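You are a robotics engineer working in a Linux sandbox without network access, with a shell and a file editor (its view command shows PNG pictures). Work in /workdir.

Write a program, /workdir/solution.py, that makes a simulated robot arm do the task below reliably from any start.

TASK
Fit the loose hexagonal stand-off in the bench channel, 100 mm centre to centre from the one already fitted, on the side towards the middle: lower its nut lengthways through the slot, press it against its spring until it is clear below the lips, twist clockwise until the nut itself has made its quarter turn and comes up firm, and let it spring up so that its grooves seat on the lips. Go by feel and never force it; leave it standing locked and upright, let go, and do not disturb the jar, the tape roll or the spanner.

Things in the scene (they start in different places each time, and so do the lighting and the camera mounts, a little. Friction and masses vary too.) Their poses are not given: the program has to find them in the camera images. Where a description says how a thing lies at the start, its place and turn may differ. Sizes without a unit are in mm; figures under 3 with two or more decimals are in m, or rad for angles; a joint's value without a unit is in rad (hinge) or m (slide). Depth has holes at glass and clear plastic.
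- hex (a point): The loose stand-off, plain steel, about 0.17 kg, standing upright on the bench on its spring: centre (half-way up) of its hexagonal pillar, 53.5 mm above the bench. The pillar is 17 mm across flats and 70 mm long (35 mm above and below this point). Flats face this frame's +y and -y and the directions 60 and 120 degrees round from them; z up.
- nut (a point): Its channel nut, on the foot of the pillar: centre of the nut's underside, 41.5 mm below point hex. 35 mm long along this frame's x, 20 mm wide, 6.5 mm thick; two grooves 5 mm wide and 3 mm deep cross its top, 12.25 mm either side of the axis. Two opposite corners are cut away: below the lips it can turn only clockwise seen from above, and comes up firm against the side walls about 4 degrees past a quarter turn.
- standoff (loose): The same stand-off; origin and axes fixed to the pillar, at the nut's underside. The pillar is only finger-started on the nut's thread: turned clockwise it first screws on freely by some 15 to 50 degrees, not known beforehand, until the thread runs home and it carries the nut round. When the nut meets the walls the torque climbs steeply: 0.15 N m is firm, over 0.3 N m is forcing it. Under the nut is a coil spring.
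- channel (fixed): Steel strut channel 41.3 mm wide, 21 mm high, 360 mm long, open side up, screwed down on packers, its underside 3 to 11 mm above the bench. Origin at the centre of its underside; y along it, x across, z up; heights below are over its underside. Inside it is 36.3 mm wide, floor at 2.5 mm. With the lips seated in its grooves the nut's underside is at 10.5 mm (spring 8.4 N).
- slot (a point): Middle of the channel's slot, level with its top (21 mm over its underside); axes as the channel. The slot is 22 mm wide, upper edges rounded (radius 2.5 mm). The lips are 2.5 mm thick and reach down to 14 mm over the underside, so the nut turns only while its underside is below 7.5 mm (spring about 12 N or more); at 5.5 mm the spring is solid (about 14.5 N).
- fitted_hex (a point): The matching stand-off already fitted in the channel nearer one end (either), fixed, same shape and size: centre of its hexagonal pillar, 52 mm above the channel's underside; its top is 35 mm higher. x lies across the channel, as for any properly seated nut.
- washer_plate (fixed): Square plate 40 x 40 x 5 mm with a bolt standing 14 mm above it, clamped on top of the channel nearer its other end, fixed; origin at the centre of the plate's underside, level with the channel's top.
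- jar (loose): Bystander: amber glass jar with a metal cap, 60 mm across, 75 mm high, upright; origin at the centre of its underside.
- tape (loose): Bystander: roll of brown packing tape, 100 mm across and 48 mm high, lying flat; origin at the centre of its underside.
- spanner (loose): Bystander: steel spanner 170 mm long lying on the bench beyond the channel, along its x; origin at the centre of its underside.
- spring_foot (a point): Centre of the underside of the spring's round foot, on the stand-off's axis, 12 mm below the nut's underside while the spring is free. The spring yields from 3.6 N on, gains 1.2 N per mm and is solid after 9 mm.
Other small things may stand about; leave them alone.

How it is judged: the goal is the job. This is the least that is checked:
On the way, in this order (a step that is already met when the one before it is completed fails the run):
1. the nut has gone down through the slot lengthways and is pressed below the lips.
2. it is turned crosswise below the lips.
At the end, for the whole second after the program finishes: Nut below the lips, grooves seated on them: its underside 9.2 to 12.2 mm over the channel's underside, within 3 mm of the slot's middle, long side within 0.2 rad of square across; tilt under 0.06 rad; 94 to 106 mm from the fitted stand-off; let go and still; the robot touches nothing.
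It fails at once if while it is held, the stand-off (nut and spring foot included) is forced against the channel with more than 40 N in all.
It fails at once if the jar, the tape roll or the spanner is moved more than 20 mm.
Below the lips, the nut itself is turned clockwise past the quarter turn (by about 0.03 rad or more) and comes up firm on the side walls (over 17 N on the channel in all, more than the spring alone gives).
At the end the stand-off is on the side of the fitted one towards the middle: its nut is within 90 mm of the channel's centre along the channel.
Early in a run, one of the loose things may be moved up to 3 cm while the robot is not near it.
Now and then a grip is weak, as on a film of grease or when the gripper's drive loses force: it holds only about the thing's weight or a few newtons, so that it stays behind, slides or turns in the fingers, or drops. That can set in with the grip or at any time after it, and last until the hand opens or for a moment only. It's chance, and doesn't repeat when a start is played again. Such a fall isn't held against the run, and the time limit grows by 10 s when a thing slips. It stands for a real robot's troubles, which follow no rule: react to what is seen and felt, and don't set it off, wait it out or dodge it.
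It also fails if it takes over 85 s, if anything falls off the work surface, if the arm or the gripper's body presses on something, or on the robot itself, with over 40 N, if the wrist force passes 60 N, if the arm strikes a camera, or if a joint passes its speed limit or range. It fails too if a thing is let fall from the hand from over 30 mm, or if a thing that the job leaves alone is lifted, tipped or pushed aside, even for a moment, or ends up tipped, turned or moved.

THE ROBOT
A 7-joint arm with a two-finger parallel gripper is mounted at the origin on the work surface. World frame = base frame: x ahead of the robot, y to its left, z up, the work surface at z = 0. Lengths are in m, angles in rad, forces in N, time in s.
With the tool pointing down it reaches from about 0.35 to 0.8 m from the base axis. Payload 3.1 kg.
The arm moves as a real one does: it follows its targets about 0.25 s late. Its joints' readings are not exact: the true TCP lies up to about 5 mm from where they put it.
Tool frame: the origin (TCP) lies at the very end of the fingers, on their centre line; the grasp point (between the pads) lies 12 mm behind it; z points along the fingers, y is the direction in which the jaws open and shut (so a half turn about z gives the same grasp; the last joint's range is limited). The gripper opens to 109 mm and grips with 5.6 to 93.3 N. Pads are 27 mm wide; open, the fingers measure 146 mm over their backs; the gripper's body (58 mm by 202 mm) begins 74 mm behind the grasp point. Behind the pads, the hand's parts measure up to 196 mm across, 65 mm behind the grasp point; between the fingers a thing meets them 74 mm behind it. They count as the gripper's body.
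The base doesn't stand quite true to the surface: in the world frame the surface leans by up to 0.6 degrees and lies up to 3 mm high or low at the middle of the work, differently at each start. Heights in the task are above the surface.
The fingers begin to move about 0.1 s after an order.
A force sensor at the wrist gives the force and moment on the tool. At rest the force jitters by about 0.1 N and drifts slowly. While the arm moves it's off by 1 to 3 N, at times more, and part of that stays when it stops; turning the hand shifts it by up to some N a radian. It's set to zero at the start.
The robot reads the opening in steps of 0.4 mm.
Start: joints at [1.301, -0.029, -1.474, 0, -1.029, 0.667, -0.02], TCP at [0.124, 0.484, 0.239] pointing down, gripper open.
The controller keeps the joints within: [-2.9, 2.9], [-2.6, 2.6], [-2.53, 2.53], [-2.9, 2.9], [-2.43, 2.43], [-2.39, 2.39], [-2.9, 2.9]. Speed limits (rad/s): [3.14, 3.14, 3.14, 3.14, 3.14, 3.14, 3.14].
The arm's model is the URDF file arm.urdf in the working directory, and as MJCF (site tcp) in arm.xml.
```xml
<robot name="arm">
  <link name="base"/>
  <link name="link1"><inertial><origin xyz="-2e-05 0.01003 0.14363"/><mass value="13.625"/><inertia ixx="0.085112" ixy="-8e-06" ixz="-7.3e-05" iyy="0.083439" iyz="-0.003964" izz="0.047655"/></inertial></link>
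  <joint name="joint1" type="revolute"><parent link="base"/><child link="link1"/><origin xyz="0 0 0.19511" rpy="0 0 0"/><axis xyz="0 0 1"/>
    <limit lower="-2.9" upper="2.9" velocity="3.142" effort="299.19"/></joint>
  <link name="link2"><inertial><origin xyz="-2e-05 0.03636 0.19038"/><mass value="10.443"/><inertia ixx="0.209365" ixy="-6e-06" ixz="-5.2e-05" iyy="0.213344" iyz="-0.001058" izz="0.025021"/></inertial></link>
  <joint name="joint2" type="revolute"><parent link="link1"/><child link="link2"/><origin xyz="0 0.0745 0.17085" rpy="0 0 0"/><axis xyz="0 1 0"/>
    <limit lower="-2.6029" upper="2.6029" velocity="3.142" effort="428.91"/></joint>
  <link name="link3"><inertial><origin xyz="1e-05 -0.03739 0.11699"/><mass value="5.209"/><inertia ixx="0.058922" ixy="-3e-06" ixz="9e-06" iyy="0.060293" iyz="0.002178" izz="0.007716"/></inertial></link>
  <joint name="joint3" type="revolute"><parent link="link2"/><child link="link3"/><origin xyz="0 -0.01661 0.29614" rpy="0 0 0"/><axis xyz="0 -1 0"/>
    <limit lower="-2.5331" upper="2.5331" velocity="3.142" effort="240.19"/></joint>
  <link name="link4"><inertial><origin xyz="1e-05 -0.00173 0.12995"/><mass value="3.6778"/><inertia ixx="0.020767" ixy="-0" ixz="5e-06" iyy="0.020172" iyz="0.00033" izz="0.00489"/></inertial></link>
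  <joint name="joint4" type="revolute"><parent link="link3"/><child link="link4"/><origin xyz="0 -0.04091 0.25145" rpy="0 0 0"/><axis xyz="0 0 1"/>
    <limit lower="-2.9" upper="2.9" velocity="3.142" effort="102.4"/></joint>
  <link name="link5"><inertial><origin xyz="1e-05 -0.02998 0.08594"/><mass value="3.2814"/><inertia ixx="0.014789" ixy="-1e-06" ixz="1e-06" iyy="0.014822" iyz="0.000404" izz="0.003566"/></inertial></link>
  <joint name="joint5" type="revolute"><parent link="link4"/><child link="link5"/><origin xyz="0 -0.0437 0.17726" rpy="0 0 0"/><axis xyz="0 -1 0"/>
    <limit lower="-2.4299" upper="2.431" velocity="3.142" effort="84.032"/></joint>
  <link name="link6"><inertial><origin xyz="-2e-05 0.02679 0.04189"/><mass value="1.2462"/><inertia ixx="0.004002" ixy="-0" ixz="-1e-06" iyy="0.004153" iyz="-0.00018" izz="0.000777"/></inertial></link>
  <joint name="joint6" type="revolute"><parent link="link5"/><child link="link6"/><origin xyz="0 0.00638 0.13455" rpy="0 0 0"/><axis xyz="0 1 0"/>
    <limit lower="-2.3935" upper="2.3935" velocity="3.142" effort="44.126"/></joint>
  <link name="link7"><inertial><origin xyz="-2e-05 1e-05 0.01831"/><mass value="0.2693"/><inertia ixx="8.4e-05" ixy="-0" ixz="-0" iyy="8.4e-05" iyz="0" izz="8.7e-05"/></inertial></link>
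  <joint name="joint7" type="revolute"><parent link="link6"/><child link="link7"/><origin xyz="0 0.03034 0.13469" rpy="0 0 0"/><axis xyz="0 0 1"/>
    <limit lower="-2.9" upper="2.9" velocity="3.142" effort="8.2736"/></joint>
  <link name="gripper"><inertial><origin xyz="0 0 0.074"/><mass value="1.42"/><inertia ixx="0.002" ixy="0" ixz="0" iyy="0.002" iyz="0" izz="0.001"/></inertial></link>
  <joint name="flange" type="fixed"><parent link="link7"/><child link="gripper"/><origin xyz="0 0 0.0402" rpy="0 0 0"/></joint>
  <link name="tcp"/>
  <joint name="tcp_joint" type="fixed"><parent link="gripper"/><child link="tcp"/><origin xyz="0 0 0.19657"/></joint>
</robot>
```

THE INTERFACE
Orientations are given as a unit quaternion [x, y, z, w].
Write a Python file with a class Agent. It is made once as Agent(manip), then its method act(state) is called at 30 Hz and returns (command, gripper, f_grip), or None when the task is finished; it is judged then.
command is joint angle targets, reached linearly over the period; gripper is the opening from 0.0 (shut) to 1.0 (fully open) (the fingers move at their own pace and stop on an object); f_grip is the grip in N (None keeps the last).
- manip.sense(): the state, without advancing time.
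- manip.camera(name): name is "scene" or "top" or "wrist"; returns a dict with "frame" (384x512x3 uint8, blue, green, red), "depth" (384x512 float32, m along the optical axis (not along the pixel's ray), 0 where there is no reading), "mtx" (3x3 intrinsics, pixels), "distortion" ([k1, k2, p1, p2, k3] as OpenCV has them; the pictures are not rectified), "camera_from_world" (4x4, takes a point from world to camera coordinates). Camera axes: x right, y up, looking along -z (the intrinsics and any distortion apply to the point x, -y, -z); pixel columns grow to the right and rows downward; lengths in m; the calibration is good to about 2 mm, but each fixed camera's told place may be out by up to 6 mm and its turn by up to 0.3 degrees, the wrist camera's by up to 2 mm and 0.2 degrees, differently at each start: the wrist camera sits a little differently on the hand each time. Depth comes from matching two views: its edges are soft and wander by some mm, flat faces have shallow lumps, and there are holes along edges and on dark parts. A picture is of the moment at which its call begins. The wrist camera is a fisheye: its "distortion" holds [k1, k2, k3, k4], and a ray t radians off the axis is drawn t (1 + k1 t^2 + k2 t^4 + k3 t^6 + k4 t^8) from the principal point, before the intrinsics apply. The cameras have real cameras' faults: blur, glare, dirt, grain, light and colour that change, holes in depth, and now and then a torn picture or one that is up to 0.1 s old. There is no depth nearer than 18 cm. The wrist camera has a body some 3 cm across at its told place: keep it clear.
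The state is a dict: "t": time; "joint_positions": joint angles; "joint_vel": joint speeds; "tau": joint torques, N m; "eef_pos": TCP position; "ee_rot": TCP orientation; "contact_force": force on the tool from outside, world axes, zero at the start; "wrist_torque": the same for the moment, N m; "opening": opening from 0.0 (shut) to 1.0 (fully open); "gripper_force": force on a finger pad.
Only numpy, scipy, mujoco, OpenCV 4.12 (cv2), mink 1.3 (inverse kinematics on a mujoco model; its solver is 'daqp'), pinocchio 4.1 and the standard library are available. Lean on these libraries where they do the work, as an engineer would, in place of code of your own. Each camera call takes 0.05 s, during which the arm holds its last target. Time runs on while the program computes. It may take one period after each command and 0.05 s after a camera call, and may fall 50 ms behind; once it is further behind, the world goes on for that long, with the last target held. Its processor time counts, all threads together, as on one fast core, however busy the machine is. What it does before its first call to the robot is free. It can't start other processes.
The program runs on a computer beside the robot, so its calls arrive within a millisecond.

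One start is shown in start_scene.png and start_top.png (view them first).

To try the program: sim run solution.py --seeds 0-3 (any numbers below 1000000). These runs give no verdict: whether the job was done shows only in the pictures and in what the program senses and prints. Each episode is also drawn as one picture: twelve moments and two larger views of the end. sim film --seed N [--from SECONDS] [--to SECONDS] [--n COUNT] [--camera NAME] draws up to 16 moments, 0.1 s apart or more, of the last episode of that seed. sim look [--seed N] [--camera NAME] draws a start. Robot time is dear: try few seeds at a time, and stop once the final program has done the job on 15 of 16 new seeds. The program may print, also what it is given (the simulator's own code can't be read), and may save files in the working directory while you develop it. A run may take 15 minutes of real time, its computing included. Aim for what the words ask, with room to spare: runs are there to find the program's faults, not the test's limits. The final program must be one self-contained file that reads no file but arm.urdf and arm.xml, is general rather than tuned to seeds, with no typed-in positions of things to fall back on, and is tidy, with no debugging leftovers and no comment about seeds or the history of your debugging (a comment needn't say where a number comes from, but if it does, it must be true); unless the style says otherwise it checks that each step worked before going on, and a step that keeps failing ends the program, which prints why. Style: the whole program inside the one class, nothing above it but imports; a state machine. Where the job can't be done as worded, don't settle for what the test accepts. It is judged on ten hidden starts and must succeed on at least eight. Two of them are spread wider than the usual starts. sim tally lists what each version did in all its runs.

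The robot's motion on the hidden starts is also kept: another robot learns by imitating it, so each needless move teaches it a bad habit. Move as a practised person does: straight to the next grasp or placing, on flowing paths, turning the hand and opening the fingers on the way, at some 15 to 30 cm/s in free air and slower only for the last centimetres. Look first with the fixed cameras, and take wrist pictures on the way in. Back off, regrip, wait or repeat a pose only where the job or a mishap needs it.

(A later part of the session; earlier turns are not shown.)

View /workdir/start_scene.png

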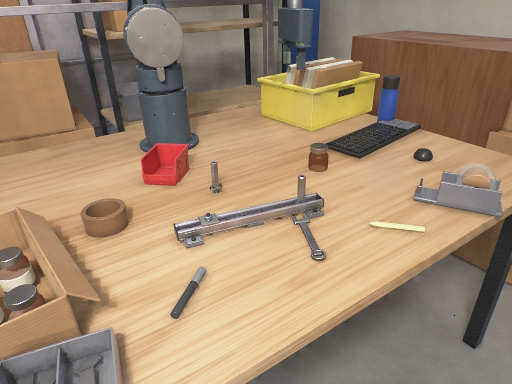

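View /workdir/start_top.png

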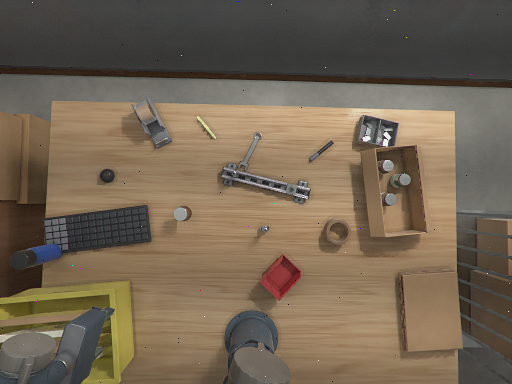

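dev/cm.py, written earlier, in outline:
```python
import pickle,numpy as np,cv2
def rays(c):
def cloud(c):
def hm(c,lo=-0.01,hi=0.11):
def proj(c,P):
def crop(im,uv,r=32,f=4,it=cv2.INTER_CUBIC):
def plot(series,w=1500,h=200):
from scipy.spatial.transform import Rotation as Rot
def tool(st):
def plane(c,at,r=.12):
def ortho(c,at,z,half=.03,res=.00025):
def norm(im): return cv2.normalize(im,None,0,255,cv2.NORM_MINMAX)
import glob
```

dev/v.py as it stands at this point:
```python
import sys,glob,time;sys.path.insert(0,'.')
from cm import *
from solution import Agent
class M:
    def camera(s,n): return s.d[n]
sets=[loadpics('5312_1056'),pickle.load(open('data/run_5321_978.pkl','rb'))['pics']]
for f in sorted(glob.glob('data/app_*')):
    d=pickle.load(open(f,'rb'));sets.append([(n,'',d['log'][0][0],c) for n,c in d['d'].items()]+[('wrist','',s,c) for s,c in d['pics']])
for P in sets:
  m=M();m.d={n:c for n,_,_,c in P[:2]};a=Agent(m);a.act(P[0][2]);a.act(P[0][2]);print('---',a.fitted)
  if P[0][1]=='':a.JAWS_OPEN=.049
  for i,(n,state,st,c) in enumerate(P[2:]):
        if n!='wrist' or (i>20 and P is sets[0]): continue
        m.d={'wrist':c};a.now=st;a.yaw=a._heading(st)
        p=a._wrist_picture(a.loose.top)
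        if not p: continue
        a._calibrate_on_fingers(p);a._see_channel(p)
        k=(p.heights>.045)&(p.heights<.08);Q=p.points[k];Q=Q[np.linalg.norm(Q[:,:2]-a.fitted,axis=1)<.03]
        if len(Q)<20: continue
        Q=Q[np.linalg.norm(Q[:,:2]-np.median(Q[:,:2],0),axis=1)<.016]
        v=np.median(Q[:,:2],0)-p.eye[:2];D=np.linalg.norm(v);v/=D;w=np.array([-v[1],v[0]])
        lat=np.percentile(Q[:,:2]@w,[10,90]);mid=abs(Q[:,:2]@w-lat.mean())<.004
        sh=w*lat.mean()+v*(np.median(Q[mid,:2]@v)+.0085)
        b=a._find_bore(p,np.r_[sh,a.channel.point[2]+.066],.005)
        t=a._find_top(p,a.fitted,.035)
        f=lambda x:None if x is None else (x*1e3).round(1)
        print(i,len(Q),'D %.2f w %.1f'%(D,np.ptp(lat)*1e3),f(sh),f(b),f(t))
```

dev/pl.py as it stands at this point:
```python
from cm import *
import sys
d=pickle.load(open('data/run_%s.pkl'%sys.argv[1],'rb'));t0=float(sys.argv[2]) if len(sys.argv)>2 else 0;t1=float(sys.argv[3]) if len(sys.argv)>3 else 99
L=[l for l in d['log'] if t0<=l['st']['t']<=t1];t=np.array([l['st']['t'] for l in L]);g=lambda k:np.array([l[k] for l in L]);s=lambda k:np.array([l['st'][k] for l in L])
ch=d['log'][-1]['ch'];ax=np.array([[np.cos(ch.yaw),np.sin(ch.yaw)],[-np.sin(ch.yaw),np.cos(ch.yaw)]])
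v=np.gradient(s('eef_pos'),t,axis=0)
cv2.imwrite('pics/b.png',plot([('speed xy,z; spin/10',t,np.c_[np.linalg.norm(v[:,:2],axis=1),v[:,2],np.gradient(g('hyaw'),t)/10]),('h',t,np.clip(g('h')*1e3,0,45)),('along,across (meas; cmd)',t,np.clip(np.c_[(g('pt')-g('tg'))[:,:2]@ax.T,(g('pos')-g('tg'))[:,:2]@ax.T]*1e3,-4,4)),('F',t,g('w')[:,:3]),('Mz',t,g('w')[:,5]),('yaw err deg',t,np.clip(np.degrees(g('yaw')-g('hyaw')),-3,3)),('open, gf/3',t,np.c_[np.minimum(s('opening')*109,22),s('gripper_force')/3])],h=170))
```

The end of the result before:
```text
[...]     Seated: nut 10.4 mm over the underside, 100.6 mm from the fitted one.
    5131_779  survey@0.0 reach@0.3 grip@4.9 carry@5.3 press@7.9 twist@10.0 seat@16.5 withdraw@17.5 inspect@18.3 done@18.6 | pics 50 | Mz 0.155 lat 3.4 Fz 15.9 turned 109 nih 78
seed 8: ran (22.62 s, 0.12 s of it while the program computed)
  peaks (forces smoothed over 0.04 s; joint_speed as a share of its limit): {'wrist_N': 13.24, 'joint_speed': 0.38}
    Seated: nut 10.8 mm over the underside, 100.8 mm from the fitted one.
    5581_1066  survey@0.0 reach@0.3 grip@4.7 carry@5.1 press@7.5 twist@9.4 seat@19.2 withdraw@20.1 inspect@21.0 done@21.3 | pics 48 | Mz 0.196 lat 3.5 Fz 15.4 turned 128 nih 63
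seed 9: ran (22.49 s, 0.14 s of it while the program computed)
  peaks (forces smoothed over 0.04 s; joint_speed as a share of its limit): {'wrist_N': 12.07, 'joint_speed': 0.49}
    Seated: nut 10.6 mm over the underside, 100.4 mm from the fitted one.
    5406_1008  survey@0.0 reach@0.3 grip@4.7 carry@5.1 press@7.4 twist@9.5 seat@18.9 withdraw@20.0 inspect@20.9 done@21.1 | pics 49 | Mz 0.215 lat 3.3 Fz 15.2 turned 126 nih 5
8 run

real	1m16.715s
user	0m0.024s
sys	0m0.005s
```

```bash
cd /workdir; cat > dev/tw.py <<'E'
from cm import *
import sys,os
fs=sorted(glob.glob('data/run_*'),key=os.path.getmtime)[-int(sys.argv[1]):];ims=[]
for f in fs:
    L=[l for l in pickle.load(open(f,'rb'))['log'] if l['state'] in('twist',)]
    if len(L)<5: continue
    a=np.degrees([l['turned'] for l in L]);w=np.array([l['w'] for l in L]);a=np.maximum.accumulate(a)
    ch=L[-1]['ch'];n=np.array([-np.sin(ch.yaw),np.cos(ch.yaw)]);lat=np.c_[-w[:,4],w[:,3]]/.24
    ims.append(plot([(f+' Mz, across/50, along/50, (h-6)/50',np.r_[a,150]/10,np.vstack([np.c_[w[:,5],lat@n/50,lat@[n[1],-n[0]]/50,[(l['h']*1e3-6)/50 for l in L]],[.2,-.06,0,0]]))],w=900,h=260))
if len(ims)%2: ims.append(ims[0]*0)
cv2.imwrite('pics/b.png',np.vstack([np.hstack(ims[i:i+2]) for i in range(0,len(ims),2)]))
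E
python dev/tw.py 8; ls pics
```

View /workdir/pics/b.png

```text
a.png
b.png
film_10_0.png
film_10_1.png
film_10_2.png
film_10_3.png
film_12_2.png
film_12_3.png
film_16_0.png
film_16_1.png
film_16_2.png
film_16_3.png
film_17_2.png
film_25_2.png
film_25_3.png
film_25_4.png
film_25_5.png
film_25_6.png
film_25_7.png
film_25_8.png
film_25_9.png
look_1.png
```

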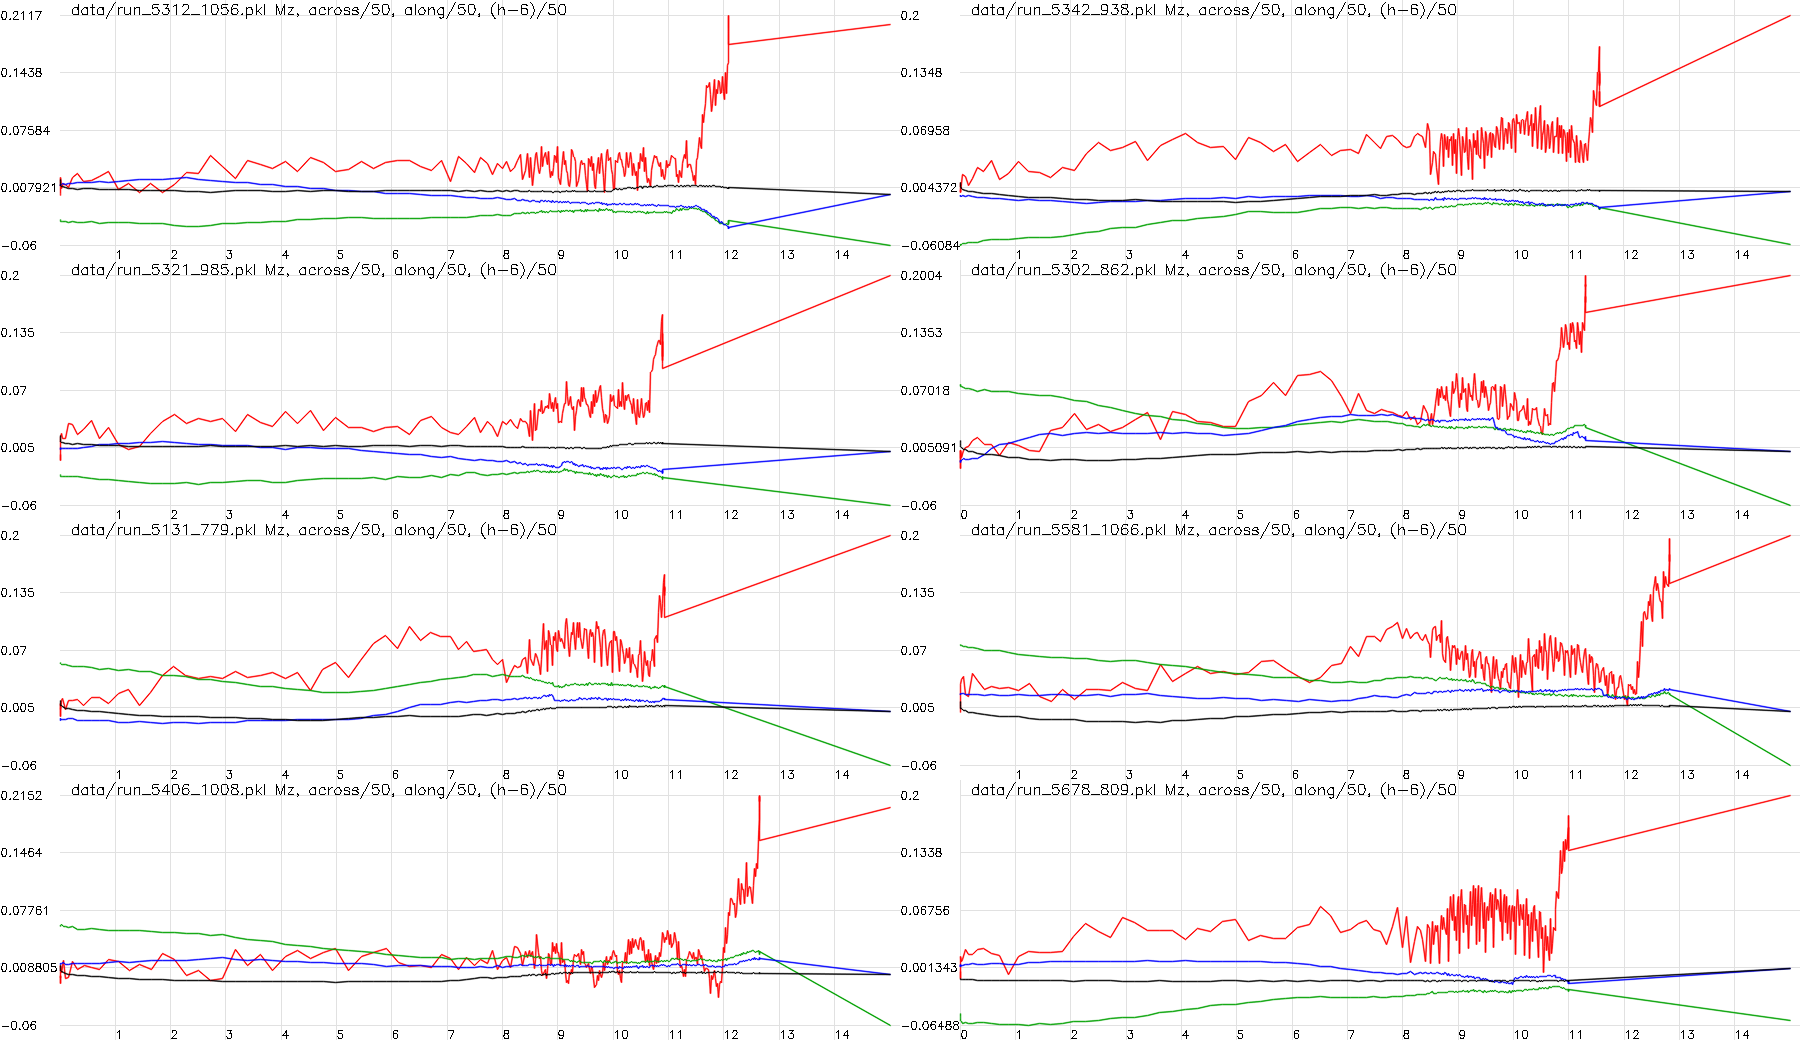

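```bash
cd /workdir; cat > dev/v.py <<'E'
from cm import *
import mujoco
m=mujoco.MjModel.from_xml_path('arm.xml');D=mujoco.MjData(m)
d=pickle.load(open('data/grip_5273.pkl','rb'));L=d['log']
for l in L[330::12]:
    st=l[0];D.qpos[:]=st['joint_positions'];mujoco.mj_forward(m,D);J=np.zeros((3,7));Jr=np.zeros((3,7))
    R=D.site_xmat[0].reshape(3,3);p=D.site_xpos[0]+R[:,2]*.05
    mujoco.mj_jac(m,D,J,Jr,p,m.site_bodyid[0])
    print('%.1f'%st['t'],st['contact_force'].round(1),'JtF',(J.T@st['contact_force']).round(2)[:6],'dq',((st['joint_positions']-l[1])*1e3).round(2)[:6],'tau',(st['tau']-D.qfrc_bias).round(1)[:6])
E
python dev/v.py; python dev/pl.py 5678_809 6 16
```

View /workdir/pics/b.png

```text
11.4 [-0.2 -0.4 -0.5] JtF [-0.2   0.31 -0.33 -0.19 -0.12  0.07] dq [-0.01  0.04 -0.01 -0.03  0.04 -0.08] tau [-4.4  5.5 -3.8  1.3  0.7 -0.2]
11.8 [ 0.4 -0.1 -2.8] JtF [-0.04  1.37 -1.05 -0.01  0.07 -0.19] dq [-0.05  9.71 -6.99 -0.03  7.1  -8.62] tau [ -4.4 -12.    5.3   1.4  -1.5   1. ]
12.2 [-0.1 -0.4 -1.8] JtF [-0.22  1.   -0.91 -0.19 -0.16  0.04] dq [-0.03  1.02 -0.92 -0.07  1.01 -1.26] tau [-4.3 -6.6  3.5  1.5 -1.1  0.7]
12.6 [ 0.2 -0.5 -2.1] JtF [-0.29  1.09 -0.9  -0.26 -0.03 -0.08] dq [-0.01 -0.11  0.04 -0.07 -0.11  0.13] tau [-4.1 -7.9  3.9  1.6 -1.1  0.8]
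13.1 [-0.1 -0.4 -2.1] JtF [-0.22  1.16 -1.05 -0.19 -0.16  0.02] dq [-0.03 -3.06  2.14 -0.01 -2.27  2.96] tau [-3.9  5.7 -1.3  1.7  0.7 -0.4]
13.5 [ 0.3 -0.1 -2. ] JtF [-0.07  0.99 -0.77 -0.05  0.04 -0.13] dq [-0.04 -2.11  1.55  0.2  -1.79  2.25] tau [-3.8  5.1 -2.7  1.2  1.2 -0.7]
13.9 [-0.1 -0.6 -2. ] JtF [-0.33  1.09 -0.98 -0.29 -0.15  0.02] dq [-0.07 -2.04  1.39  0.2  -1.5   1.93] tau [-3.6  5.6 -2.9  0.8  1.2 -0.7]
14.3 [ 0.1 -0.2 -2. ] JtF [-0.1   1.05 -0.88 -0.08 -0.05 -0.06] dq [-0.01 -2.05  1.36  0.2  -1.49  1.88] tau [-3.4  5.6 -2.9  0.4  1.2 -0.7]
14.7 [-0.9 -0.3  1.8] JtF [-0.17 -0.68  0.31 -0.18 -0.35  0.36] dq [ 0.01 -2.46  1.84  0.17 -1.56  2.4 ] tau [-3.3  7.6 -4.5 -0.1  1.2 -1. ]
15.1 [-1.  -0.4  4.7] JtF [-0.25 -2.19  1.59 -0.28 -0.25  0.42] dq [-0.   -2.39  1.72  0.15 -1.47  2.07] tau [-3.2  8.8 -5.5 -0.5  1.2 -1.1]
15.5 [-1.3 -0.3  7.3] JtF [-0.19 -3.46  2.6  -0.24 -0.26  0.54] dq [-0.03 -2.63  2.    0.2  -1.55  2.4 ] tau [-3.1 10.1 -6.4 -0.6  1.2 -1.2]
15.9 [-1.4 -0.3  9.7] JtF [-0.16 -4.71  3.63 -0.23 -0.2   0.6 ] dq [-0.04 -3.02  2.45  0.17 -1.68  2.91] tau [-3.1 11.2 -7.3 -0.6  1.3 -1.4]
16.3 [-2.2 -0.1 12.4] JtF [-0.09 -5.88  4.38 -0.18 -0.46  0.93] dq [ 0.02 -3.33  2.91  0.25 -1.81  3.38] tau [-3.1 12.3 -8.1 -0.6  1.4 -1.5]
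16.7 [-4.4  0.5 23.1] JtF [  0.21 -10.92   8.03   0.    -1.     1.84] dq [ 0.07 -4.35  4.52  0.34 -1.96  5.24] tau [ -3.1  17.6 -12.   -0.6   1.8  -2.4]
17.1 [-5.4  1.2 28.6] JtF [  0.59 -13.52   9.94   0.31  -1.23   2.27] dq [ 0.1  -3.7   4.83  0.47 -1.29  5.22] tau [ -3.1  20.  -13.8  -0.6   2.1  -2.8]
17.5 [-5.4  1.2 28.9] JtF [  0.6  -13.67  10.06   0.32  -1.22   2.28] dq [ 0.12 -3.76  4.8   0.43 -1.27  5.26] tau [ -3.1  20.2 -13.8  -0.6   2.1  -2.8]
17.9 [-5.6  1.  29. ] JtF [  0.49 -13.66  10.01   0.21  -1.29   2.33] dq [ 0.09 -3.73  4.86  0.41 -1.24  5.2 ] tau [ -3.1  20.2 -13.9  -0.6   2.1  -2.8]
18.3 [-4.9  1.8 29.1] JtF [  0.95 -13.97  10.5    0.65  -0.92   2.05] dq [ 0.32 -3.72  4.86  0.39 -1.2   5.23] tau [ -3.5  20.2 -13.9  -0.5   2.1  -2.8]
18.7 [-5.8  1.6 27.9] JtF [  0.79 -12.97   9.32   0.5   -1.49   2.44] dq [ 0.61 -3.67  4.91  0.05 -1.14  4.69] tau [ -4.6  20.1 -13.9  -0.3   2.1  -2.6]
19.1 [-4.8 -0.  26.7] JtF [ -0.07 -12.75   9.5   -0.29  -0.95   1.97] dq [ 0.75 -3.61  4.9  -0.29 -0.48  3.83] tau [ -4.8  20.  -14.    0.1   1.5  -2.3]
19.5 [-3.6  0.1 26.6] JtF [ -0.01 -13.16  10.25  -0.22  -0.31   1.46] dq [ 0.61 -3.58  4.91 -0.35 -0.17  3.36] tau [ -4.9  19.9 -14.    0.3   1.4  -2.2]
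19.9 [-3.9  0.4 26.9] JtF [  0.19 -13.2   10.18  -0.04  -0.46   1.59] dq [ 0.55 -3.6   4.92 -0.34 -0.1   3.23] tau [ -5.   19.9 -14.    0.4   1.3  -2.1]
20.3 [-4.   0.6 26.8] JtF [  0.28 -13.11  10.08   0.05  -0.5    1.62] dq [ 0.56 -2.04  4.06 -0.38  1.01  1.88] tau [ -5.   17.4 -13.3   0.4   1.1  -2. ]
20.7 [-4.1  0.6 24.7] JtF [  0.27 -11.92   8.98   0.05  -0.72   1.7 ] dq [ 0.54  0.9   2.12 -0.34  3.25 -0.89] tau [-5.   5.3 -8.2  0.4 -1.2 -0.6]
21.1 [-0.9  1.3 13. ] JtF [ 0.68 -6.69  5.5   0.54  0.27  0.39] dq [ 0.57  2.62 -0.57 -0.14  4.25 -4.03] tau [-5.  -0.1 -2.2  0.4 -1.6  0.5]
21.5 [-0.9  1.1 10.3] JtF [ 0.58 -5.24  4.26  0.46  0.13  0.37] dq [ 0.55  3.09 -1.21 -0.1   4.43 -4.73] tau [-5.  -1.3 -1.9  0.4 -1.8  0.7]
21.9 [-0.1  1.4  8.2] JtF [ 0.74 -4.38  3.77  0.63  0.42  0.05] dq [ 0.63  3.43 -1.66 -0.1   4.57 -5.24] tau [-5.  -2.4 -1.   0.4 -1.9  0.9]
22.3 [0.2 1.6 5.8] JtF [ 0.89 -3.2   2.86  0.79  0.45 -0.08] dq [ 0.57  3.71 -2.14 -0.07  4.75 -5.79] tau [-5.  -3.6 -0.2  0.4 -1.9  1. ]
22.7 [2.5 1.2 3. ] JtF [ 0.67 -2.51  3.01  0.62  1.49 -1.02] dq [ 0.43  1.28 -0.67 -0.03  2.15 -2.88] tau [-5.5 -3.7 -0.2  0.4 -2.5  1.6]
```

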